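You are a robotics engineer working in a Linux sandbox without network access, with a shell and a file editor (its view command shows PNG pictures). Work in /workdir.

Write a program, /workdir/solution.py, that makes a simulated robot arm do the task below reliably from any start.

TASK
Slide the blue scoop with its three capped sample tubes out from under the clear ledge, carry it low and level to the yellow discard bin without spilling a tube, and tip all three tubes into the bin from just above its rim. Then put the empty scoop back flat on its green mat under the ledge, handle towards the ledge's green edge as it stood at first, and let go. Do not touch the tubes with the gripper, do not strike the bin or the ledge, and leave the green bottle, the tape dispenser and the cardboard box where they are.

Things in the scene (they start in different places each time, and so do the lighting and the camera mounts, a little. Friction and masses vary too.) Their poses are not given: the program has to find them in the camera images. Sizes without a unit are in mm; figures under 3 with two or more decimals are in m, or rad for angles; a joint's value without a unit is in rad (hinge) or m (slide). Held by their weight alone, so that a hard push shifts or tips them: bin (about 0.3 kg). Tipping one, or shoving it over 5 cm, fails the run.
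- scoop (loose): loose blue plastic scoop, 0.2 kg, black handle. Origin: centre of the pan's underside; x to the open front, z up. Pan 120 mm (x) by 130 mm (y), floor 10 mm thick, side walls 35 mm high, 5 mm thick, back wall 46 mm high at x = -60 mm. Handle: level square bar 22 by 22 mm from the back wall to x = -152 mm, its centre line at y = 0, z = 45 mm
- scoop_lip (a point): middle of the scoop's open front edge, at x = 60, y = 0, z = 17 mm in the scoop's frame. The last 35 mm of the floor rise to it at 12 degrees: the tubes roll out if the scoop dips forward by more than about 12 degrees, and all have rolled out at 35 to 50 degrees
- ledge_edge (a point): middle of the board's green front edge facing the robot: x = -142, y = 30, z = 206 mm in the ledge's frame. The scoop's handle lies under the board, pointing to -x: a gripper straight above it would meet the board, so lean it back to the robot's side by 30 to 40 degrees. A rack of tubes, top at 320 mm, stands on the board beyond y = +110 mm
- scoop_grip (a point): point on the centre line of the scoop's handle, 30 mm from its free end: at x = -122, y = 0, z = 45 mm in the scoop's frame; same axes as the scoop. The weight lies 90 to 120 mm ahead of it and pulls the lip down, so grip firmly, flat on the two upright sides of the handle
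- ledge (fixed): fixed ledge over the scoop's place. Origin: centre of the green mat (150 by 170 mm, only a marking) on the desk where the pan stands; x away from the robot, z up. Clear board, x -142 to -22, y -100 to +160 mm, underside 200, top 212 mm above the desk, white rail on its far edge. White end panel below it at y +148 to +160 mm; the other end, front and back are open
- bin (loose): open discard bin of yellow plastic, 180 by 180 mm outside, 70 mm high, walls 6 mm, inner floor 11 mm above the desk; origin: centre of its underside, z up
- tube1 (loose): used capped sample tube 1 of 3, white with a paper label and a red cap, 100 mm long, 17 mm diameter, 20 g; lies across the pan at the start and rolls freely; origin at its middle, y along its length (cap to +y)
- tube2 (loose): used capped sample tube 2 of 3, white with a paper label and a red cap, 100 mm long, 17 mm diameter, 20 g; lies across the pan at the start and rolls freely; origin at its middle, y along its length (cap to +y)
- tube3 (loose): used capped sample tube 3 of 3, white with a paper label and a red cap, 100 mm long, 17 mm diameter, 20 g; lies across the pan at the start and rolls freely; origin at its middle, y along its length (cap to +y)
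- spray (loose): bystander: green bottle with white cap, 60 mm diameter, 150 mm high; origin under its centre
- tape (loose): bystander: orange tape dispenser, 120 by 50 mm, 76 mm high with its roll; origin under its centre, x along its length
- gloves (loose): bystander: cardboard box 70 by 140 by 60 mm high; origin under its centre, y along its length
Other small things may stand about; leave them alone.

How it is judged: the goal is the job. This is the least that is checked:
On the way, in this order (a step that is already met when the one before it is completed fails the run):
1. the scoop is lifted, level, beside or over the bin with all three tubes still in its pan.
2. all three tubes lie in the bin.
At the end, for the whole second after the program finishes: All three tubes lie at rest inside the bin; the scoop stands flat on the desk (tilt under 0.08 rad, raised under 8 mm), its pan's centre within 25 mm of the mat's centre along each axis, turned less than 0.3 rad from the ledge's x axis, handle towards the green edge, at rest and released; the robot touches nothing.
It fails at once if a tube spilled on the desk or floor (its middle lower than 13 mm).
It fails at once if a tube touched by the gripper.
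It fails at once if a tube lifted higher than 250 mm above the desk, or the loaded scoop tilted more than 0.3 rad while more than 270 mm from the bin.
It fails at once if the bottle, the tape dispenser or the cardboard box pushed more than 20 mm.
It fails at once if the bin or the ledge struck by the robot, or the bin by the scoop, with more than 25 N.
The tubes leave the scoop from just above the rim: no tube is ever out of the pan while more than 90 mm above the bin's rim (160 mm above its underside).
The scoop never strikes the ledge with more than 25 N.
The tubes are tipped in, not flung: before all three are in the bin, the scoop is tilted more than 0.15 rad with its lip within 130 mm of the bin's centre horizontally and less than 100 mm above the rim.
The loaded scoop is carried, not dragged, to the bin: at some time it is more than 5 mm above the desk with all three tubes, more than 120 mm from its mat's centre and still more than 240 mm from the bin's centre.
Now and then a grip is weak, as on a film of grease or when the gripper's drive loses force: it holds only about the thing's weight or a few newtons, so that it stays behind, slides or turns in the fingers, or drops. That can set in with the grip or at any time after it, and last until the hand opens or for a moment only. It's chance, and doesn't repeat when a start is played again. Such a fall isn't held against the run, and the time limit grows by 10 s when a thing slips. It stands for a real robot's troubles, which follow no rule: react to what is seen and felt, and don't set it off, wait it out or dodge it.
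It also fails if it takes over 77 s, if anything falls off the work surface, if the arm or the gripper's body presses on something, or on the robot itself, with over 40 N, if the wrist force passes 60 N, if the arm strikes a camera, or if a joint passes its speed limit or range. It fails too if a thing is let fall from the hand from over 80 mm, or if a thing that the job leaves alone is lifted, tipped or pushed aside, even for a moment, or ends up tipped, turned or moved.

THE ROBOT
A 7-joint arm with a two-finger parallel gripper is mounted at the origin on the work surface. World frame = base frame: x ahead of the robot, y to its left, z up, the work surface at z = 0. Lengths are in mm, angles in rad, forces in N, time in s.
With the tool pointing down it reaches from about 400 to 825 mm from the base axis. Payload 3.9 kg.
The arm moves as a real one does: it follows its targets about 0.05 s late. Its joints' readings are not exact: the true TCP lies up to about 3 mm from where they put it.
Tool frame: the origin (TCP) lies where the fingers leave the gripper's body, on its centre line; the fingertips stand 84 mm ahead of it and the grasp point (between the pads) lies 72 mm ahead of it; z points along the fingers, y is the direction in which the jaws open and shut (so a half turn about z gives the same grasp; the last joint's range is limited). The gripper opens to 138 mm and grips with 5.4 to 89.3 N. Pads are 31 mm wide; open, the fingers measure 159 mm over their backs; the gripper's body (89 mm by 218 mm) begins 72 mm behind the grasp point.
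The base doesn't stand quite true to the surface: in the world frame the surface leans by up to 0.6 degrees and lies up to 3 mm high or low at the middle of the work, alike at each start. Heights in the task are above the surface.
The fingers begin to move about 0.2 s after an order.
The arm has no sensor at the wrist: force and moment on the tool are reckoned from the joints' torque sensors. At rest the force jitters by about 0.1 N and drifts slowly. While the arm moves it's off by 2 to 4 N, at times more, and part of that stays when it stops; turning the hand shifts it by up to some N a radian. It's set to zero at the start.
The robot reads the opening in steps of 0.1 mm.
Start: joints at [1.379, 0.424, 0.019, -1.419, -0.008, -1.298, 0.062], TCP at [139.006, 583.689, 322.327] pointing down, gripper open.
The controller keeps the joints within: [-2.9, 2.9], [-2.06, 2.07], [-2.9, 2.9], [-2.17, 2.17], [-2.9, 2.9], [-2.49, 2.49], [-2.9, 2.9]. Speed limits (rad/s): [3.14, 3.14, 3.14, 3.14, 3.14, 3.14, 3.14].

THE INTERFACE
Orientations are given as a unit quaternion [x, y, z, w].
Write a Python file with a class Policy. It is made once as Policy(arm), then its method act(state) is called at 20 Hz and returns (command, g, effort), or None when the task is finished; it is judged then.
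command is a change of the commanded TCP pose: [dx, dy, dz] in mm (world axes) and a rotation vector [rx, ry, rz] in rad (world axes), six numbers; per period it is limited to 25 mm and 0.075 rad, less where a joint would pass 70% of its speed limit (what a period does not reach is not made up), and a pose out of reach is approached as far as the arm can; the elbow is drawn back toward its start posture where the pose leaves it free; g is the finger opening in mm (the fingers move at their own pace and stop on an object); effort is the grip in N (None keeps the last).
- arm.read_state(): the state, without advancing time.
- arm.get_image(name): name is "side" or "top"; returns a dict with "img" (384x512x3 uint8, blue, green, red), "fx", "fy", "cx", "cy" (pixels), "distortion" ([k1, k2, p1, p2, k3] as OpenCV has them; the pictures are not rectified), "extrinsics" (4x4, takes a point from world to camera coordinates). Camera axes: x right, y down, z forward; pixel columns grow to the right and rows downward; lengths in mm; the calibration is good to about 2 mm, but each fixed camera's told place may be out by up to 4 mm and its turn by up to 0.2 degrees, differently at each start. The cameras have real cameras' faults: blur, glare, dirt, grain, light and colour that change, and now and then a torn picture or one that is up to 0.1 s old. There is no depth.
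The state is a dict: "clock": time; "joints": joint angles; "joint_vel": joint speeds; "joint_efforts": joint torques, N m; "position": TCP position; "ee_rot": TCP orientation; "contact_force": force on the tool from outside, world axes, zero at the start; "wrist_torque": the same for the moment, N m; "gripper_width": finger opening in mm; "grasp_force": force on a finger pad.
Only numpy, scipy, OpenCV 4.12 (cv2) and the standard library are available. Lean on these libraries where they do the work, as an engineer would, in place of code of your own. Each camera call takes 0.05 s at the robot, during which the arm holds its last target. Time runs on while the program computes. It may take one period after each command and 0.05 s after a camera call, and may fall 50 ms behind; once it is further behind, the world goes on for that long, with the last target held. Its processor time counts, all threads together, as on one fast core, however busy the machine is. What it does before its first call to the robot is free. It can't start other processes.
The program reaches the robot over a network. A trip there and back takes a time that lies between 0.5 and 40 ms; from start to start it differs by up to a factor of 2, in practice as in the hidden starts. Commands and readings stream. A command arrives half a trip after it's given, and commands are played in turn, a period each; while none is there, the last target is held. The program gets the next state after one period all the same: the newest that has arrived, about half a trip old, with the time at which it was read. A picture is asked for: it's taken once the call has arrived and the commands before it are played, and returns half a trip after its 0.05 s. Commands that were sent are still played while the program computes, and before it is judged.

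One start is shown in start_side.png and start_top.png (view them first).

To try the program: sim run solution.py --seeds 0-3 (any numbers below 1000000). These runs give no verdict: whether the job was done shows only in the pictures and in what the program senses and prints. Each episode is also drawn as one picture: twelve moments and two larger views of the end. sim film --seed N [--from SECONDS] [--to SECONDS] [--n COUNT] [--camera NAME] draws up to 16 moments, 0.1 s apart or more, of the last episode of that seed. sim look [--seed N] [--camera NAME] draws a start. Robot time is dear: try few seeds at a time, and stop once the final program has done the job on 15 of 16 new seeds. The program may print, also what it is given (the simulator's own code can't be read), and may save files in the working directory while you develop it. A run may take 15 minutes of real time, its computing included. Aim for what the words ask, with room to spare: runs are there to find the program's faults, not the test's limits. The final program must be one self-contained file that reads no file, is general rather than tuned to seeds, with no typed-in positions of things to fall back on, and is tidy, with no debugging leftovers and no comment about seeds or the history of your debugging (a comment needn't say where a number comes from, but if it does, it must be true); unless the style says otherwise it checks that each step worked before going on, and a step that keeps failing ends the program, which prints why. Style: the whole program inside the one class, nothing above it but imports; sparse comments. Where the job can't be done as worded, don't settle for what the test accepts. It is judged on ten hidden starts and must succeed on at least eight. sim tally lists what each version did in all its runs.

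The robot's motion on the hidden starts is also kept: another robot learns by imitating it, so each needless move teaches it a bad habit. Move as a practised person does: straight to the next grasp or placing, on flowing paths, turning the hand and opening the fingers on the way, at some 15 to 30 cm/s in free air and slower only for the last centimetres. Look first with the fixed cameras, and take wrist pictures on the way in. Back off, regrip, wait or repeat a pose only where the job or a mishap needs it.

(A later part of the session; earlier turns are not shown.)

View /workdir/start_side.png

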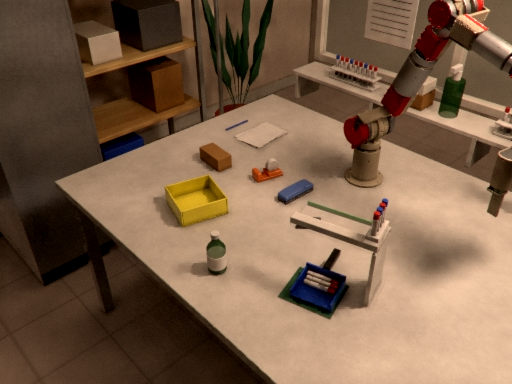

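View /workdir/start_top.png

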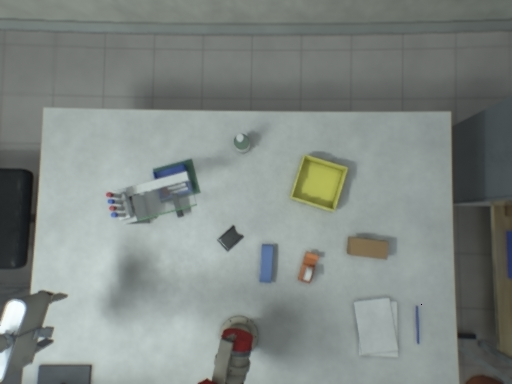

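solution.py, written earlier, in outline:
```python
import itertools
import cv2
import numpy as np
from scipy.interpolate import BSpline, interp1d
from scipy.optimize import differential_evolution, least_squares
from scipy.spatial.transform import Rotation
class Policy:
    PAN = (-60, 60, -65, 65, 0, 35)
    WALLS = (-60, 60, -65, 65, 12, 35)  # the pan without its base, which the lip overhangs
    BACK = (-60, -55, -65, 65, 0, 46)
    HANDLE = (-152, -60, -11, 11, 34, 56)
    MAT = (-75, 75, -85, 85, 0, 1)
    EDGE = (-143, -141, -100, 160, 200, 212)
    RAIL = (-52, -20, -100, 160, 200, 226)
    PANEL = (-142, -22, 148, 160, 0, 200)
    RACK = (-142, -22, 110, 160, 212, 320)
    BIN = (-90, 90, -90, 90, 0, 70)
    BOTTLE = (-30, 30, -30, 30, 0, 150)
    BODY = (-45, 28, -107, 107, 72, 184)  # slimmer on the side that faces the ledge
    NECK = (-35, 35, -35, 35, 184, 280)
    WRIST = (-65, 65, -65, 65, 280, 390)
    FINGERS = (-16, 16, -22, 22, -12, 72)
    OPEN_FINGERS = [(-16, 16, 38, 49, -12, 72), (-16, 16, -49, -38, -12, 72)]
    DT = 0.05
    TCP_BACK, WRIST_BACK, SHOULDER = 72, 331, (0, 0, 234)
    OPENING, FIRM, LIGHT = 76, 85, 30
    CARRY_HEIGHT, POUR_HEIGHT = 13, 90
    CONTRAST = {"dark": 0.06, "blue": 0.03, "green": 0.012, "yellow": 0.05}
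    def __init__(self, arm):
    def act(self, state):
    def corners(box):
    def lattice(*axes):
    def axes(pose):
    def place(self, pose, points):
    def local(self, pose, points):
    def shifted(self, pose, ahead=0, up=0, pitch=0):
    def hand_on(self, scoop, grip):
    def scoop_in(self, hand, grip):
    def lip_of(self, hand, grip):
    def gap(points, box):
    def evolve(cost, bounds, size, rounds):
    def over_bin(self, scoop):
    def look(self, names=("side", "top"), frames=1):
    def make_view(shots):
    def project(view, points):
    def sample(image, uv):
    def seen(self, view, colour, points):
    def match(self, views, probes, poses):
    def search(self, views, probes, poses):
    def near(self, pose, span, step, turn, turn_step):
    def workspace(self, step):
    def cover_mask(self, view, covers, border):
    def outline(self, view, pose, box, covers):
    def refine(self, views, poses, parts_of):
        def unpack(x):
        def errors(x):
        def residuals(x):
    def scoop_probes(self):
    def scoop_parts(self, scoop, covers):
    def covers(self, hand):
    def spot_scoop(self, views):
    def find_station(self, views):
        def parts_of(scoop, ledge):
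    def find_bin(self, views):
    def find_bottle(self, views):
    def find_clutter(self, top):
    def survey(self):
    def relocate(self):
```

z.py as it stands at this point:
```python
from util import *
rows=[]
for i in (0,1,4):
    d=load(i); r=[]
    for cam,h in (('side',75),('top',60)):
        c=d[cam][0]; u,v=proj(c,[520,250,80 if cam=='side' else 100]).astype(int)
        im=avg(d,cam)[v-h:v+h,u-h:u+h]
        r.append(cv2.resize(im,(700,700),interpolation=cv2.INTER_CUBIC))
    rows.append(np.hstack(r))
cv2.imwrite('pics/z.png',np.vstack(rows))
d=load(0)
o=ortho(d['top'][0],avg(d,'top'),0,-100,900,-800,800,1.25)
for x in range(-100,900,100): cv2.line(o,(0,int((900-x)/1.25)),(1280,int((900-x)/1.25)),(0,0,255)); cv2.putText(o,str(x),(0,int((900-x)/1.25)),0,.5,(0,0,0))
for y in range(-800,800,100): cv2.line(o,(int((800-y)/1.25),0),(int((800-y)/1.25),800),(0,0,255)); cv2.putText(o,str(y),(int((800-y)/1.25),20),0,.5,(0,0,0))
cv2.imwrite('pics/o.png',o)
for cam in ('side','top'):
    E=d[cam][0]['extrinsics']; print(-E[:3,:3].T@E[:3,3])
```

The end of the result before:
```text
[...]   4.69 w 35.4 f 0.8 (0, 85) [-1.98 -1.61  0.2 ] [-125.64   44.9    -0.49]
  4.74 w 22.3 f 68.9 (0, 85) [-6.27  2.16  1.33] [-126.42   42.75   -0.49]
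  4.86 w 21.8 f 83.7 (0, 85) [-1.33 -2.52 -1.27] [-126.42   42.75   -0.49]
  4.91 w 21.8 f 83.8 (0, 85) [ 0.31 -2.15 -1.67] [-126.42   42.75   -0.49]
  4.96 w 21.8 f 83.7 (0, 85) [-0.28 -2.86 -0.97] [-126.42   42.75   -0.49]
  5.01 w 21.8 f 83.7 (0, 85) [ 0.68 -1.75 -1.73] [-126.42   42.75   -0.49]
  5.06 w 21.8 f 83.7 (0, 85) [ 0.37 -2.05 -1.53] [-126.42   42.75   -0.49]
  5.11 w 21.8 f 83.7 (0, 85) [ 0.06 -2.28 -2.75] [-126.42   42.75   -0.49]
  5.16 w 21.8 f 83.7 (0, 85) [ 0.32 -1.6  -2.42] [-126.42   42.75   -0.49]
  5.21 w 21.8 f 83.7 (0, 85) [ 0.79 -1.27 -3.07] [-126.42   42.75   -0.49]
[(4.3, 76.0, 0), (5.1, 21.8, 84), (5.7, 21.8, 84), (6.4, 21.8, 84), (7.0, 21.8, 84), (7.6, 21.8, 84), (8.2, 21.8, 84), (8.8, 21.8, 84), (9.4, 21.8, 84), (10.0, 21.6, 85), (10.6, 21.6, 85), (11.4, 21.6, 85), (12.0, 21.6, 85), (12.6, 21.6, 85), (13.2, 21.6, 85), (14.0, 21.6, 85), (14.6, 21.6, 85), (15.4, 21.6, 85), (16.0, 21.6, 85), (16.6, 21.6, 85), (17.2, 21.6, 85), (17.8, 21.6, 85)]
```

```bash
cd /workdir && python3 - <<'P'
import pickle,numpy as np,cv2
from solution import Policy
np.set_printoptions(precision=2,suppress=True,linewidth=220)
p=Policy(None)
log,pics,sc=pickle.load(open('logs/s103.pkl','rb')); p.__dict__.update(sc)
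print(sc['bin'],sc['ledge'],sc['bottle'])
for l in log[::2]:
    st=l[0]
    if 7.5<st['clock']<11 or st['clock']>22.6 or (13<st['clock']<20 and int(st['clock']*10)%4==0):
        h=p.hand(st); print('%.2f w %.1f f %.0f'%(st['clock'],st['gripper_width'],st['grasp_force']),np.array(st['contact_force']).round(0),h,'err %.1f ext %.0f'%(np.linalg.norm((h-l[1])[:3]),p.extension(h)),np.array(st['joints']))
rows=[]
for s in (103,105,107,101):
    log,pics,sc=pickle.load(open(f'logs/s{s}.pkl','rb')); row=[]
    for i,n,c in pics:
        l=log[min(i,len(log)-1)]; h=p.hand(l[0])
        if n=='side' and h[2]>110 and l[0]['gripper_width']<25:
            K=np.array([[c['fx'],0,c['cx']],[0,c['fy'],c['cy']],[0,0,1]]); im=cv2.undistort(c['img'],K,np.array(c['distortion'])); v={'P':K@c['extrinsics'][:3]}
            sp=p.scoop_in(h,l[4]); u=p.project(v,p.place(sp,[[-30,0,20]]))[0].astype(int); x0,y0=u-[45,35]
            cr=cv2.resize(im[y0:y0+70,x0:x0+90],None,fx=5,fy=5,interpolation=cv2.INTER_CUBIC)
            for b in (p.PAN,p.HANDLE):
                q=(p.project(v,p.place(sp,p.corners(b)))-[x0,y0]+.5)*5
                cv2.polylines(cr,[cv2.convexHull(q.astype(np.int32))],True,(0,0,255))
            cv2.putText(cr,'%d %.1f'%(s,l[0]['clock']),(5,20),0,.7,(255,255,255),2); row.append(cr)
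    row=(row+[row[0]*0]*3)[:3]; rows.append(np.hstack(row))
cv2.imwrite('pics/o.png',np.vstack(rows))
P
```

View /workdir/pics/o.png

```text
[ 587.35 -236.78    0.     -0.56    0.  ] [587.2  231.82   0.     0.44   0.  ] [760.  30.   0.   0.   0.]
7.58 w 21.8 f 84 [-2. -1. -5.] [464.12 -41.74 138.37  -0.35  -0.49] err 7.4 ext 375 [ 1.03  0.58 -1.23 -2.13  0.98 -0.47 -0.48]
7.68 w 21.8 f 84 [-3. -2. -5.] [459.11 -46.9  137.54  -0.41  -0.48] err 6.5 ext 374 [ 1.05  0.62 -1.26 -2.13  0.98 -0.49 -0.41]
7.78 w 21.8 f 84 [-3. -2. -5.] [454.62 -51.8  136.62  -0.48  -0.48] err 6.3 ext 375 [ 1.07  0.66 -1.29 -2.13  0.99 -0.51 -0.35]
7.88 w 21.8 f 84 [-3.  0. -5.] [452.41 -56.24 136.66  -0.54  -0.48] err 5.9 ext 377 [ 1.08  0.7  -1.32 -2.12  1.   -0.54 -0.29]
7.98 w 21.8 f 84 [-2. -2. -5.] [449.82 -60.51 136.14  -0.6   -0.48] err 5.7 ext 379 [ 1.08  0.74 -1.35 -2.12  1.   -0.56 -0.23]
8.08 w 21.8 f 84 [-3. -2. -3.] [447.39 -64.69 135.41  -0.66  -0.48] err 5.2 ext 381 [ 1.08  0.78 -1.37 -2.11  1.   -0.59 -0.17]
8.18 w 21.8 f 84 [-4. -2. -3.] [445.25 -68.28 134.58  -0.72  -0.48] err 4.5 ext 384 [ 1.08  0.82 -1.39 -2.1   1.01 -0.61 -0.11]
8.28 w 21.8 f 84 [-4. -1. -4.] [443.65 -70.69 133.81  -0.76  -0.48] err 4.7 ext 386 [ 1.08  0.85 -1.4  -2.1   1.01 -0.63 -0.07]
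8.38 w 21.8 f 84 [-4. -2. -5.] [442.51 -72.57 133.43  -0.8   -0.48] err 5.6 ext 389 [ 1.08  0.87 -1.41 -2.09  1.01 -0.65 -0.03]
8.48 w 21.8 f 84 [-4. -3. -3.] [442.51 -74.47 135.19  -0.82  -0.47] err 5.9 ext 393 [ 1.07  0.88 -1.42 -2.08  1.   -0.67 -0.01]
8.58 w 21.8 f 84 [-4. -3. -4.] [443.03 -75.91 138.99  -0.83  -0.46] err 6.1 ext 399 [ 1.06  0.89 -1.43 -2.06  0.98 -0.7   0.  ]
8.68 w 21.8 f 84 [-6. -1. -5.] [443.74 -75.67 142.14  -0.83  -0.44] err 8.9 ext 406 [ 1.05  0.88 -1.44 -2.04  0.96 -0.74  0.01]
8.78 w 21.8 f 84 [-5. -1. -5.] [444.83 -77.29 147.12  -0.82  -0.41] err 10.4 ext 416 [ 1.02  0.87 -1.44 -2.02  0.94 -0.78  0.  ]
8.88 w 21.8 f 84 [-4. -1. -5.] [446.36 -79.68 154.2   -0.82  -0.37] err 10.7 ext 430 [ 0.99  0.85 -1.44 -1.98  0.91 -0.83  0.01]
8.98 w 21.8 f 84 [-5. -3. -2.] [448.38 -85.52 164.5   -0.82  -0.34] err 7.0 ext 446 [ 0.95  0.83 -1.43 -1.95  0.87 -0.89  0.02]
9.08 w 21.8 f 84 [-4. -1. -3.] [450.2  -89.77 171.91  -0.83  -0.29] err 7.0 ext 463 [ 0.91  0.8  -1.41 -1.9   0.83 -0.94  0.03]
9.18 w 21.8 f 84 [-3. -1. -4.] [452.36 -93.95 178.8   -0.83  -0.24] err 7.5 ext 481 [ 0.86  0.77 -1.38 -1.86  0.79 -0.99  0.06]
9.28 w 21.8 f 84 [-4. -1. -5.] [454.78 -98.01 185.52  -0.84  -0.2 ] err 8.0 ext 498 [ 0.8   0.73 -1.34 -1.82  0.74 -1.04  0.08]
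9.38 w 21.8 f 84 [-5.  2. -4.] [ 457.78 -101.23  192.13   -0.84   -0.15] err 8.0 ext 515 [ 0.75  0.7  -1.3  -1.78  0.7  -1.08  0.1 ]
9.48 w 21.6 f 85 [-5.  1. -5.] [ 461.29 -104.22  198.47   -0.84   -0.11] err 7.8 ext 533 [ 0.69  0.68 -1.25 -1.74  0.66 -1.13  0.12]
9.58 w 21.6 f 85 [-6.  1. -6.] [ 464.68 -107.68  204.51   -0.84   -0.06] err 7.9 ext 550 [ 0.63  0.66 -1.19 -1.69  0.63 -1.19  0.14]
9.68 w 21.6 f 85 [-5. -0. -2.] [ 468.31 -111.37  210.33   -0.84   -0.02] err 8.0 ext 567 [ 0.56  0.64 -1.14 -1.65  0.6  -1.24  0.15]
9.78 w 21.6 f 85 [-6. -2. -2.] [ 472.22 -115.21  215.9    -0.84    0.03] err 8.0 ext 585 [ 0.5   0.63 -1.08 -1.6   0.58 -1.29  0.16]
9.88 w 21.6 f 85 [-6. -3. -4.] [ 476.65 -119.59  221.12   -0.84    0.07] err 7.9 ext 602 [ 0.43  0.62 -1.02 -1.55  0.56 -1.35  0.17]
9.98 w 21.6 f 85 [-5. -3. -3.] [ 482.83 -125.4   226.02   -0.84    0.11] err 7.0 ext 619 [ 0.36  0.62 -0.97 -1.51  0.54 -1.4   0.17]
10.08 w 21.6 f 85 [-5. -1. -4.] [ 486.66 -129.29  231.76   -0.84    0.16] err 6.4 ext 637 [ 0.3   0.62 -0.91 -1.46  0.53 -1.46  0.18]
10.18 w 21.6 f 85 [-6. -2. -2.] [ 491.09 -134.33  238.68   -0.84    0.2 ] err 3.9 ext 654 [ 0.23  0.63 -0.86 -1.41  0.51 -1.51  0.18]
10.28 w 21.6 f 85 [-5. -0. -4.] [ 495.14 -138.72  242.7    -0.84    0.24] err 2.8 ext 669 [ 0.17  0.63 -0.81 -1.37  0.5  -1.56  0.19]
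10.38 w 21.6 f 85 [-5.  1. -2.] [ 498.55 -142.16  245.53   -0.84    0.27] err 2.2 ext 681 [ 0.13  0.64 -0.76 -1.33  0.49 -1.6   0.2 ]
10.48 w 21.6 f 85 [-4. -1. -3.] [ 501.13 -144.84  247.46   -0.84    0.3 ] err 2.2 ext 690 [ 0.09  0.64 -0.72 -1.31  0.48 -1.63  0.21]
10.58 w 21.6 f 85 [-5. -1. -3.] [ 502.96 -146.63  248.67   -0.84    0.31] err 2.7 ext 696 [ 0.06  0.64 -0.68 -1.29  0.47 -1.65  0.22]
10.68 w 21.6 f 85 [-5. -1. -3.] [ 504.06 -147.67  247.43   -0.84    0.33] err 3.6 ext 699 [ 0.04  0.64 -0.65 -1.28  0.46 -1.66  0.23]
13.23 w 21.6 f 85 [-3. -0. -3.] [442.83 -71.95 134.99  -0.82  -0.47] err 3.7 ext 393 [ 1.04  0.51 -1.04 -2.16  0.15 -0.41  0.81]
13.66 w 21.6 f 85 [-4. -1. -3.] [442.82 -78.8  134.3   -0.8   -0.49] err 5.9 ext 387 [ 1.05  0.54 -1.08 -2.16  0.25 -0.39  0.7 ]
14.06 w 21.6 f 85 [-4. -2. -5.] [441.52 -78.85 160.88  -0.8   -0.5 ] err 19.8 ext 398 [ 1.12  0.53 -1.16 -2.13  0.22 -0.46  0.71]
14.46 w 21.6 f 85 [-5. -2. -4.] [442.34 -77.1  232.21  -0.8   -0.49] err 18.9 ext 443 [ 1.28  0.47 -1.35 -2.03  0.16 -0.66  0.73]
14.86 w 21.6 f 85 [-4. -1. -4.] [444.35 -74.84 277.22  -0.79  -0.49] err 2.5 ext 475 [ 1.37  0.43 -1.44 -1.95  0.11 -0.77  0.75]
15.61 w 21.6 f 85 [-4. -2. -4.] [446.2  -70.86 283.03  -0.73  -0.49] err 5.3 ext 475 [ 1.41  0.38 -1.44 -1.96  0.06 -0.77  0.75]
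16.01 w 21.6 f 85 [-3. -4. -3.] [443.94 -62.21 281.33  -0.49  -0.49] err 1.5 ext 457 [ 1.59  0.26 -1.53 -2.01 -0.01 -0.7   0.61]
16.41 w 21.6 f 85 [-4. -2. -2.] [453.   -61.3  277.91  -0.19  -0.49] err 8.0 ext 453 [ 1.69  0.14 -1.61 -2.02 -0.01 -0.66  0.31]
16.81 w 21.6 f 85 [-5. -6. -5.] [479.   -68.42 274.     0.07  -0.48] err 15.6 ext 472 [ 1.67 -0.14 -1.49 -1.99 -0.25 -0.69  0.21]
17.21 w 21.6 f 85 [-2. -2. -4.] [510.04 -63.17 273.63   0.29  -0.49] err 6.5 ext 503 [ 1.82 -0.33 -1.53 -1.92 -0.39 -0.77  0.13]
17.61 w 21.6 f 85 [-3. -3. -2.] [519.25 -58.86 259.34   0.34  -0.5 ] err 20.2 ext 500 [ 1.87 -0.36 -1.56 -1.94 -0.47 -0.74  0.16]
18.01 w 21.6 f 85 [-0. -1. -2.] [517.29 -63.42 192.46   0.33  -0.49] err 20.8 ext 460 [ 2.01 -0.39 -1.72 -2.07 -0.61 -0.58  0.3 ]
18.41 w 21.6 f 85 [-2. -1.  0.] [518.56 -58.8  131.89   0.34  -0.49] err 16.6 ext 432 [ 2.12 -0.49 -1.81 -2.16 -0.92 -0.5   0.57]
18.81 w 21.6 f 85 [-2. -2. -2.] [527.16 -66.08  88.38   0.32  -0.47] err 15.7 ext 428 [ 2.01 -0.98 -1.46 -2.16 -1.35 -0.97  0.81]
19.21 w 21.6 f 85 [-2. -1. -2.] [531.71 -63.06  76.95   0.34  -0.47] err 17.7 ext 428 [ 2.03 -1.08 -1.42 -2.17 -1.42 -1.06  0.82]
19.61 w 21.9 f 30 [-2. -1. -2.] [532.62 -63.19  72.79   0.34  -0.48] err 23.5 ext 428 [ 2.03 -1.11 -1.41 -2.17 -1.44 -1.09  0.82]
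22.70 w 21.8 f 84 [-2. -3. -1.] [538.78 -64.58  48.93   0.36  -0.48] err 10.9 ext 427 [ 2.05 -1.23 -1.39 -2.17 -1.53 -1.17  0.81]
22.80 w 21.8 f 84 [-2. -3. -2.] [536.81 -64.02  49.66   0.37  -0.48] err 11.5 ext 427 [ 2.04 -1.23 -1.39 -2.17 -1.52 -1.17  0.8 ]
22.90 w 21.8 f 84 [-3. -2. -4.] [534.62 -64.43  52.16   0.36  -0.47] err 14.4 ext 426 [ 2.04 -1.22 -1.38 -2.17 -1.51 -1.17  0.8 ]
23.00 w 21.8 f 84 [-3. -3. -3.] [534.53 -62.    57.32   0.35  -0.47] err 18.4 ext 426 [ 2.04 -1.2  -1.38 -2.17 -1.49 -1.16  0.82]
23.10 w 21.8 f 84 [-1. -3. -5.] [535.59 -53.    63.93   0.37  -0.48] err 20.6 ext 427 [ 2.05 -1.18 -1.38 -2.17 -1.48 -1.15  0.82]
23.20 w 21.8 f 84 [-0. -2. -5.] [536.45 -42.37  69.63   0.38  -0.48] err 23.6 ext 426 [ 2.07 -1.16 -1.38 -2.17 -1.47 -1.14  0.83]
23.30 w 21.8 f 84 [-1. -2. -4.] [536.55 -32.19  71.93   0.39  -0.48] err 26.5 ext 426 [ 2.09 -1.14 -1.39 -2.17 -1.46 -1.13  0.84]
23.40 w 21.8 f 84 [-1. -4. -4.] [536.03 -22.99  71.89   0.4   -0.47] err 29.3 ext 426 [ 2.11 -1.13 -1.39 -2.17 -1.46 -1.13  0.85]
23.50 w 21.8 f 84 [-1. -3. -4.] [535.93 -11.84  72.39   0.4   -0.47] err 32.3 ext 426 [ 2.13 -1.13 -1.4  -2.17 -1.45 -1.13  0.87]
23.60 w 21.8 f 84 [-1. -3. -4.] [536.03   1.46  73.15   0.4   -0.47] err 34.9 ext 425 [ 2.16 -1.12 -1.4  -2.17 -1.45 -1.13  0.89]
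23.70 w 21.8 f 84 [-1. -2. -3.] [535.96  16.81  74.12   0.42  -0.46] err 36.9 ext 425 [ 2.19 -1.11 -1.4  -2.17 -1.45 -1.13  0.91]
23.80 w 21.8 f 84 [-2. -3. -4.] [534.92  33.05  74.22   0.43  -0.46] err 38.2 ext 425 [ 2.23 -1.11 -1.4  -2.17 -1.45 -1.14  0.94]
23.90 w 21.8 f 84 [-2. -2. -3.] [534.54  50.89  74.71   0.43  -0.46] err 40.0 ext 425 [ 2.27 -1.11 -1.4  -2.17 -1.46 -1.15  0.98]
24.00 w 21.8 f 84 [-3. -2. -4.] [533.8   69.66  74.95   0.44  -0.45] err 41.5 ext 425 [ 2.32 -1.11 -1.4  -2.17 -1.47 -1.17  1.02]
24.10 w 21.8 f 84 [-1. -3. -3.] [532.4   88.75  75.     0.44  -0.45] err 42.8 ext 426 [ 2.37 -1.11 -1.4  -2.17 -1.48 -1.18  1.06]
24.20 w 21.8 f 84 [-22. -21. -13.] [526.65 100.27  70.2    0.44  -0.43] err 43.7 ext 426 [ 2.41 -1.11 -1.4  -2.17 -1.47 -1.22  1.1 ]
```

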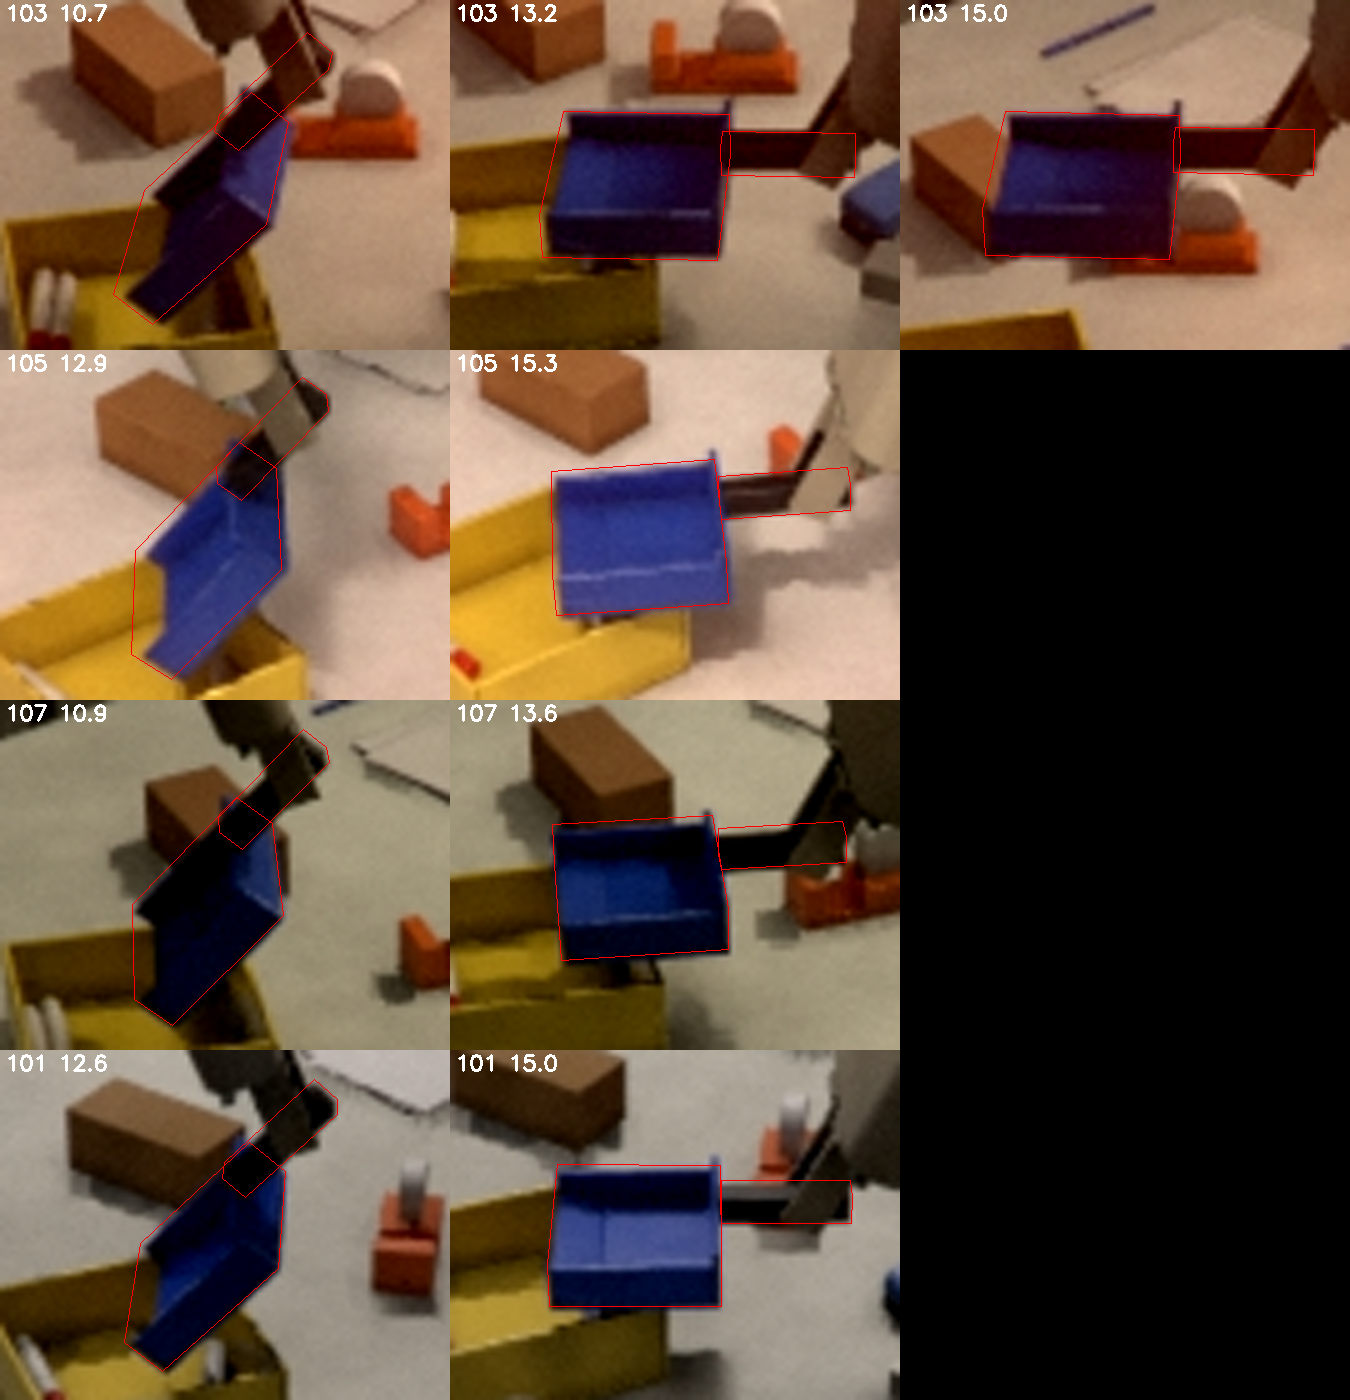

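```bash
cd /workdir && python3 - <<'P'
import cv2,numpy as np
a=cv2.imread('pics/part_4_107.png'); b=cv2.imread('pics/part_7_107.png'); rows=[]
def cell(im,k,x0,y0,w,h): 
    c=im[225*(k//4):225*(k//4+1),300*(k%4):300*(k%4+1)][y0:y0+h,x0:x0+w]; return cv2.resize(c,None,fx=3,fy=3,interpolation=cv2.INTER_CUBIC)
for ks in ((2,3,4,5),(6,7,8,9),(10,11,12,13)):
    rows.append(np.hstack([cell(a,k,95,85,115,100) for k in ks])); rows.append(np.hstack([cell(b,k,85,60,115,70) for k in ks]))
cv2.imwrite('pics/o.png',np.vstack(rows))
P
cat off.py land.py; ls logs
```

View /workdir/pics/o.png

```text
"""Offline: planner + emulated controller, on captured or random layouts."""
import sys,time,importlib
from util import *
import kin,emu
from kin import R
from solution import Policy
np.set_printoptions(precision=2,suppress=True,linewidth=220)
class P(Policy):
    def finished(self): return True
    def look(self,*a,**k): return [None,None]
    def sag(self,*a): return 0.
    def sees_caps(self,*a): return False
    def survey(self):
        r=self.rng; u=lambda a,b:(a+(b-a)*r.beta(.35,.35))
        self.ledge=np.array([u(570,632),u(198,320),0,u(.04,.48),0]); self.scoop=np.r_[self.place(self.ledge,[u(-9,13),u(-12,13),0])[0],self.ledge[3:]]; self.scoop[3]+=u(-.11,.11)
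        self.bin=np.array([u(585,660),u(-335,-250),0,u(-.8,.8),0]); self.bottle=np.array([u(755,795),u(-25,40),0,0,0])
        self.map_obstacles(np.r_[self.lattice(np.arange(220,371,25),[-80,-105,-128],[50]),np.array([[440,35,42],[395,-5,42],[335,58,42],[383,98,42],[410,66,42],[400,30,42]])])
    def route(self,*a,**k):
        t=time.process_time(); p=super().route(*a,**k); self.routes.append((p,a[2] if len(a)>2 else None,k.get('scoop'),time.process_time()-t,0)); return p
def episode(seed):
    p=P(None); p.rng=np.random.default_rng(seed); p.routes=[]; q=kin.Q0.copy(); hist=[q,q]; out=[]
    while True:
        pos,r,_=kin.fk(hist[-2]); s=dict(position=pos,ee_rot=R.from_matrix(r).as_quat(),grasp_force=85.,gripper_width=22.,clock=len(out)*.05,contact_force=np.zeros(3),joints=hist[-2])
        c=p.act(s)
        if c is None: break
        q=emu.step(q,c[0],5,.003,.02,True,.3); hist.append(q); pos,r,_=kin.fk(q); tp,tr=p.tool(p.targets[-1])
        out.append(np.r_[q,np.linalg.norm(pos-tp),np.degrees((tr*R.from_matrix(r).inv()).magnitude()),p.targets[-1]])
    return p,np.array(out)
def draw(p):
    im=np.full((520,700,3),255,np.uint8); px=lambda P:np.c_[(520-P[:,1])*.7,(850-P[:,0])*.7].astype(np.int32)
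    def box(pose,b,c): cv2.polylines(im,[cv2.convexHull(px(p.place(pose,p.corners(b))))],True,c)
    box(p.ledge,(-142,-22,-100,160,0,0),(0,150,0)); box(p.bin,p.BIN,(0,180,220)); box(p.bottle,(-30,30,-30,30,0,0),(0,150,0))
    for q in px(p.obstacles[3][0]): cv2.circle(im,tuple(q.tolist()),2,(0,0,0))
    cv2.polylines(im,[px(p.routes[0][0])],False,(200,0,200))
    for h in p.routes[1][0][::15]:
        s=p.scoop_in(h,p.grip); box(s,p.PAN,(255,0,0)); box(s,p.HANDLE,(0,0,0)); cv2.putText(im,'%d'%s[2],tuple(px(s[None])[0].tolist()),0,.4,(0,0,255))
    for rt,c in zip(p.routes,((200,0,200),(0,0,255),(0,200,0))): cv2.polylines(im,[px(p.shifted(rt[0],up=331))],False,c)
    return im
def job(seed):
    import io,contextlib
    with contextlib.redirect_stdout(io.StringIO()): p,o=episode(seed)
    t='%2d L%s lean %.0f gx %.0f T %.1f err %4.1f@%4.1f %3.1f q3 %.2f q5 %.2f q6 %.2f dq %.1f |'%(seed,p.ledge[[0,1,3]],-np.degrees(p.grip[2]),p.grip[0],len(o)*.05,o[:,7].max(),o[:,7].argmax()*.05,o[:,8].max(),o[:,2].min(),o[:,4].min(),o[:,5].max(),np.abs(np.diff(o[:,:7],axis=0)).max()*20)
    for path,g,sc,ct,n in p.routes: t+=' %s d%.0f %.2fs %d|'%(p.shortfalls(path,g,sc).max(0)[:-3].round().astype(int),p.extension(path).min(),ct,n)
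    z=p.scoop_in(p.routes[1][0],p.grip); t+=' zmax %.0f risk %.1fs'%(z[:,2].max(),.05*sum(p.scoop_in(h,p.grip)[2]>20 and not p.over_bin(p.scoop_in(h,p.grip)) for h in p.way))
    return t,draw(p)
if __name__=='__main__':
    from multiprocessing import Pool
    res=Pool(4).map(job,range(int(sys.argv[1]),int(sys.argv[2])))
    for t,_ in res: print(t)
    ims=[r[1] for r in res[7:13]]
    cv2.imwrite('pics/z.png',np.vstack([np.hstack(ims[i:i+2]) for i in range(0,6,2)]))
import off,numpy as np,time,kin,emu
from kin import R
from multiprocessing import Pool
class Q(off.P):
    def still_level(self,tol):
        if tol>.2 and not hasattr(self,'hit'): self.hit=1; return False
        return True
    def slipped_grip(self): return self.grip-[0,0,self.rng.uniform(.3,.55)]
    def choose_landing(self,l,s):
        t=time.process_time(); self.flat=super().choose_landing(l,s); self.ct=time.process_time()-t; self.sl=s; self.g0=self.grip.copy(); return self.flat
    def relocate(self): return self.shifted(self.flat,-60)
off.P=Q
def job(seed):
    import io,contextlib
    with contextlib.redirect_stdout(io.StringIO()) as f: p,o=off.episode(seed)
    H=o[:,9:]; g=[min(p.gap(p.local(H,pts),b).min() for b in (p.BODY,p.NECK,p.WRIST,p.FINGERS)) for pts,m in p.obstacles]
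    return '%d L%s flat %s cost %.0f ct %.2f gaps %s err %.1f@%.1f T %.1f %s'%(seed,p.ledge[[0,1,3]],p.flat[[0,1,3]],p.cost(p.hand_on(p.shifted(p.flat,-60),p.g0)[None],p.g0)[0],p.ct,np.round(g),o[:,7].max(),o[:,7].argmax()*.05,len(o)*.05,'STOP' if 'Stop' in f.getvalue() else '')
print('\n'.join(Pool(4).map(job,range(32))))
s0.pkl
s1.pkl
s10.pkl
s101.pkl
s103.pkl
s105.pkl
s107.pkl
s11.pkl
s12.pkl
s2.pkl
s20.pkl
s21.pkl
s22.pkl
s23.pkl
s24.pkl
s25.pkl
s26.pkl
s27.pkl
s28.pkl
s29.pkl
s3.pkl
s30.pkl
s31.pkl
s32.pkl
s33.pkl
s34.pkl
s35.pkl
s36.pkl
s37.pkl
s40.pkl
s41.pkl
s5.pkl
s6.pkl
s7.pkl
s8.pkl
```

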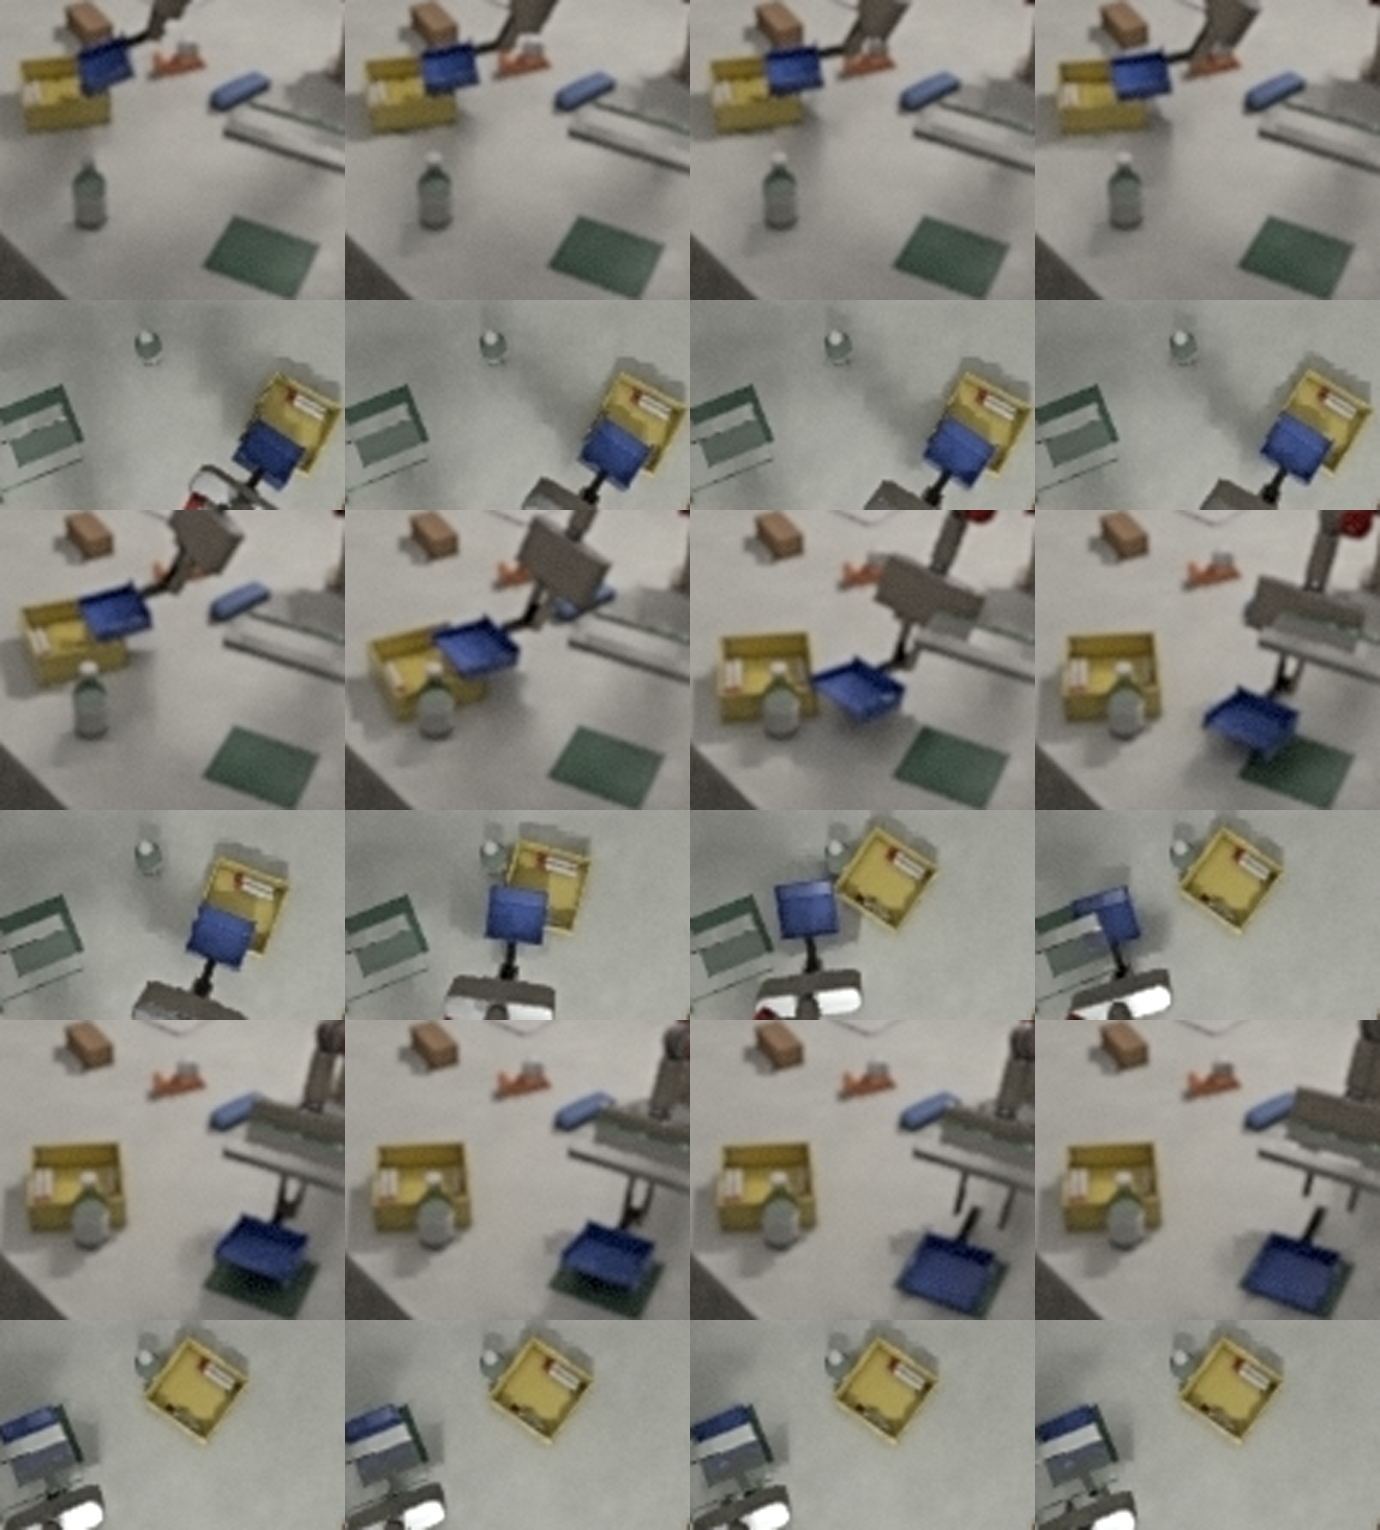

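```bash
cd /workdir && sim film --seed 107 --from 11.5 --to 19 --n 16 --camera side; sim film --seed 107 --from 8 --to 16 --n 16 --camera side; python3 - <<'P'
import cv2,numpy as np,glob
fs=sorted(glob.glob('pics/part_*_107.png'),key=lambda f:int(f.split('_')[1])); print(fs)
a,b,c,d=[cv2.imread(f) for f in ('pics/part_4_107.png',fs[-2],'pics/part_2_107.png',fs[-1])]
def cell(im,k,x0=95,y0=80,w=70,h=60): 
    c=im[225*(k//4):225*(k//4+1),300*(k%4):300*(k%4+1)][y0:y0+h,x0:x0+w]; return cv2.resize(c,None,fx=3.6,fy=3.6,interpolation=cv2.INTER_CUBIC)
cv2.imwrite('pics/o.png',np.vstack([np.hstack([cell(im,k) for k in ks]) for im,ks in ((c,range(1,7)),(d,range(1,7)),(a,range(6)),(b,range(6)))]))
P
```

View /workdir/pics/o.png

```text
picture: /workdir/pics/part_9_107.png
picture: /workdir/pics/part_10_107.png
['pics/part_2_107.png', 'pics/part_4_107.png', 'pics/part_7_107.png', 'pics/part_9_107.png', 'pics/part_10_107.png']
```

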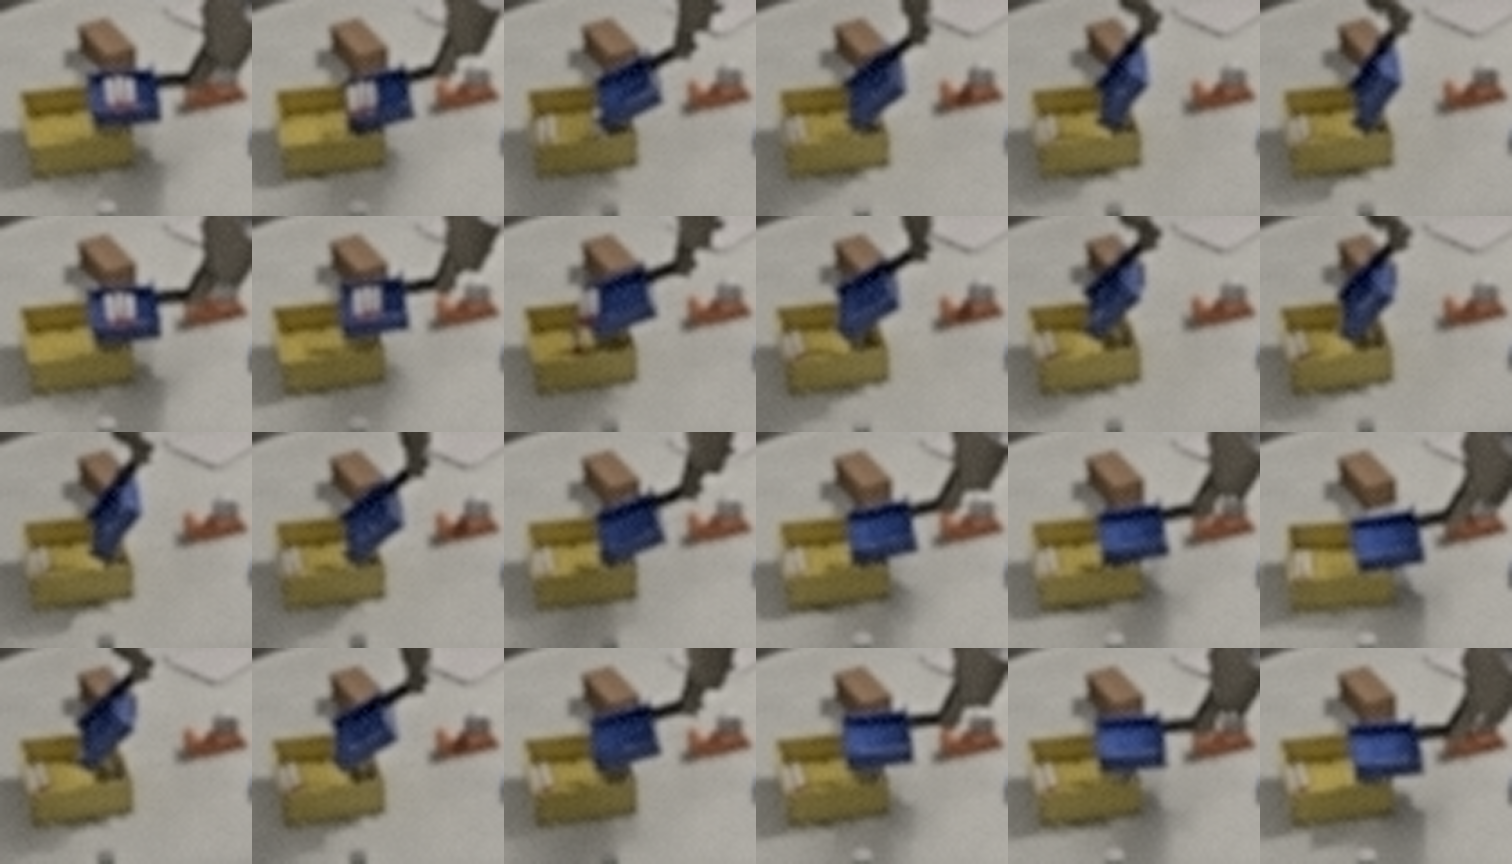

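```bash
cd /workdir && cat > sg.py <<'P'
import pickle,numpy as np,cv2,glob,os
from solution import Policy
np.set_printoptions(precision=3,suppress=True,linewidth=220)
p=Policy(None); D=[]
for s in (20,21,22,23,30,31,32,33,34,35,36,37,101,103,105,107):
    log,pics,sc=pickle.load(open(f'logs/s{s}.pkl','rb'))
    for i,n,c in pics:
        if n!='side' or i>=len(log)-1 or not 15<log[i][0]['gripper_width']<25 or log[i][4].shape==(): continue
        h=p.hand(log[i][0]); sp=p.scoop_in(h,log[i][4])
        kind='tip' if sp[4]>.5 else 'level' if sp[2]>60 else 'zero' if sp[2]<3 else 'low'
        a=p.hand(log[i+1][0])
        D.append(dict(s=s,t=log[i][0]['clock'],kind=kind,view=p.make_view([c]),before=h,after=a,grip=log[i][4],sc=sc))
def sag(d,feat,front,delta=0,w=1.5,box=Policy.WALLS):
    p.__dict__.update(d['sc']); grip=d['grip']+[0,0,delta]; before,after,view=d['before'],d['after'],d['view']
    scoop=p.scoop_in(before,grip)
    points,normals=p.outline(view,scoop,box,p.covers(before)+[(scoop,p.BACK),(scoop,p.HANDLE)])
    if front: k=(points[:,0]<59.9); points,normals=points[k],normals[k]
    moments,dips=p.lattice(np.linspace(-1.5,1,11),np.arange(-.12,.6,.008)).T
    hands=before+np.outer(moments,after-before)
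    uv=p.project(view,p.place(p.scoop_in(hands,grip-np.outer(dips,[0,0,1])),points)); f=feat(view)
    c=p.sample(f,uv-w*normals)-p.sample(f,uv+w*normals)
    return dips[c.mean(1).argmax()]-delta
F={'blue':lambda v:v['blue'],
 'b.25':lambda v:v['blue'].clip(0,.25),
 'b.15':lambda v:v['blue'].clip(-.1,.15),
 'b+.5d':lambda v:v['blue']+.5*v['dark'],
 'b+d':lambda v:v['blue']+v['dark'],
 'max':lambda v:np.maximum(v['blue']/.3,(v['dark']-.65)/.2).clip(0,1),
 'sum':lambda v:(v['blue']/.4+v['dark']-v['yellow']).clip(0,1),
 'sum2':lambda v:(2*v['blue']+v['dark']-v['yellow']).clip(-.3,1),
 'sum3':lambda v:(2*v['blue']+v['dark']-v['yellow']-v['red'].clip(0)).clip(0,.9),
}
if __name__=='__main__':
  for name,f in F.items():
    for front in (0,1):
        out='%-6s %d'%(name,front); E=np.array([[sag(d,f,front,dl) for dl in (0,.2)] for d in D]); z={}
        for j,d in enumerate(D):
            if d['kind']=='zero': z=E[j,0]
            else: E[j]-=z
        for k in ('zero','low','level','tip'):
            e=E[[d['kind']==k for d in D]]; out+=' | %s %.3f±%.3f [%.2f %.2f] (%.2f %.2f)'%(k,e[:,0].mean(),e[:,0].std(),e[:,0].min(),e[:,0].max(),e[:,1].min(),e[:,1].max())
        print(out)
P
python3 sg.py
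```

```text
blue   0 | zero 0.011±0.019 [-0.02 0.05] (-0.02 0.05) | low 0.002±0.019 [-0.04 0.03] (-0.04 0.03) | level 0.047±0.040 [-0.02 0.15] (-0.02 0.15) | tip 0.094±0.045 [0.03 0.19] (0.03 0.19)
blue   1 | zero 0.015±0.048 [-0.06 0.12] (-0.06 0.11) | low -0.056±0.089 [-0.24 0.14] (-0.31 0.14) | level 0.041±0.065 [-0.10 0.16] (-0.10 0.16) | tip 0.057±0.062 [-0.06 0.21] (-0.06 0.21)
b.25   0 | zero 0.033±0.043 [-0.03 0.16] (-0.03 0.14) | low 0.006±0.022 [-0.04 0.05] (-0.03 0.05) | level 0.023±0.050 [-0.08 0.14] (-0.08 0.14) | tip 0.061±0.054 [-0.01 0.18] (-0.01 0.18)
b.25   1 | zero 0.000±0.049 [-0.06 0.16] (-0.08 0.14) | low -0.066±0.056 [-0.18 0.06] (-0.34 0.04) | level 0.041±0.043 [-0.02 0.10] (-0.03 0.10) | tip 0.088±0.062 [0.01 0.27] (0.01 0.26)
b.15   0 | zero 0.045±0.033 [-0.01 0.11] (-0.01 0.13) | low 0.001±0.028 [-0.06 0.06] (-0.06 0.06) | level 0.004±0.050 [-0.11 0.07] (-0.13 0.07) | tip 0.047±0.050 [-0.02 0.14] (-0.02 0.14)
b.15   1 | zero 0.000±0.096 [-0.12 0.19] (-0.13 0.14) | low -0.031±0.115 [-0.25 0.25] (-0.44 0.14) | level 0.063±0.108 [-0.17 0.25] (-0.17 0.24) | tip 0.102±0.086 [-0.08 0.21] (-0.08 0.21)
b+.5d  0 | zero 0.027±0.034 [-0.02 0.14] (-0.02 0.14) | low 0.001±0.018 [-0.05 0.03] (-0.04 0.03) | level 0.028±0.029 [-0.01 0.09] (-0.01 0.08) | tip 0.066±0.050 [-0.02 0.18] (-0.02 0.18)
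b+.5d  1 | zero 0.030±0.055 [-0.06 0.16] (-0.06 0.14) | low -0.056±0.094 [-0.28 0.20] (-0.39 0.19) | level 0.016±0.055 [-0.13 0.09] (-0.12 0.09) | tip 0.027±0.051 [-0.10 0.11] (-0.10 0.11)
b+d    0 | zero 0.057±0.068 [-0.02 0.24] (-0.02 0.23) | low -0.026±0.071 [-0.27 0.02] (-0.54 0.26) | level -0.006±0.062 [-0.17 0.09] (-0.17 0.06) | tip 0.008±0.077 [-0.18 0.15] (-0.18 0.15)
b+d    1 | zero 0.067±0.139 [-0.06 0.59] (-0.06 0.22) | low -0.095±0.174 [-0.71 0.18] (-0.88 0.19) | level -0.023±0.145 [-0.55 0.09] (-0.55 0.09) | tip -0.023±0.141 [-0.53 0.08] (-0.53 0.07)
max    0 | zero 0.117±0.093 [-0.03 0.25] (-0.03 0.25) | low 0.076±0.127 [-0.13 0.45] (-0.20 0.25) | level -0.070±0.098 [-0.22 0.10] (-0.22 0.10) | tip -0.041±0.106 [-0.22 0.14] (-0.22 0.15)
max    1 | zero 0.015±0.090 [-0.09 0.24] (-0.08 0.25) | low -0.055±0.103 [-0.31 0.10] (-0.54 0.14) | level 0.023±0.104 [-0.24 0.16] (-0.22 0.16) | tip 0.030±0.094 [-0.22 0.16] (-0.26 0.16)
sum    0 | zero 0.129±0.107 [-0.10 0.30] (0.00 0.30) | low 0.007±0.119 [-0.19 0.27] (-0.21 0.27) | level -0.088±0.110 [-0.26 0.11] (-0.30 0.06) | tip -0.042±0.108 [-0.22 0.18] (-0.22 0.18)
sum    1 | zero 0.005±0.109 [-0.12 0.26] (-0.14 0.27) | low -0.040±0.131 [-0.26 0.22] (-0.58 0.23) | level 0.030±0.117 [-0.28 0.21] (-0.28 0.21) | tip 0.078±0.099 [-0.18 0.19] (-0.18 0.19)
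sum2   0 | zero 0.120±0.110 [-0.10 0.30] (0.00 0.30) | low 0.005±0.131 [-0.24 0.28] (-0.24 0.28) | level -0.060±0.133 [-0.30 0.18] (-0.31 0.12) | tip -0.034±0.110 [-0.22 0.18] (-0.22 0.18)
sum2   1 | zero 0.011±0.105 [-0.12 0.27] (-0.14 0.27) | low -0.049±0.127 [-0.32 0.23] (-0.59 0.25) | level 0.048±0.118 [-0.30 0.20] (-0.30 0.20) | tip 0.075±0.098 [-0.18 0.18] (-0.19 0.18)
sum3   0 | zero 0.156±0.096 [0.00 0.30] (0.00 0.30) | low -0.005±0.152 [-0.31 0.38] (-0.43 0.18) | level -0.122±0.101 [-0.27 0.06] (-0.31 0.02) | tip -0.070±0.096 [-0.22 0.10] (-0.22 0.10)
sum3   1 | zero 0.007±0.113 [-0.12 0.28] (-0.19 0.27) | low -0.043±0.126 [-0.26 0.22] (-0.58 0.30) | level 0.023±0.118 [-0.30 0.21] (-0.30 0.21) | tip 0.082±0.105 [-0.20 0.20] (-0.20 0.19)
```

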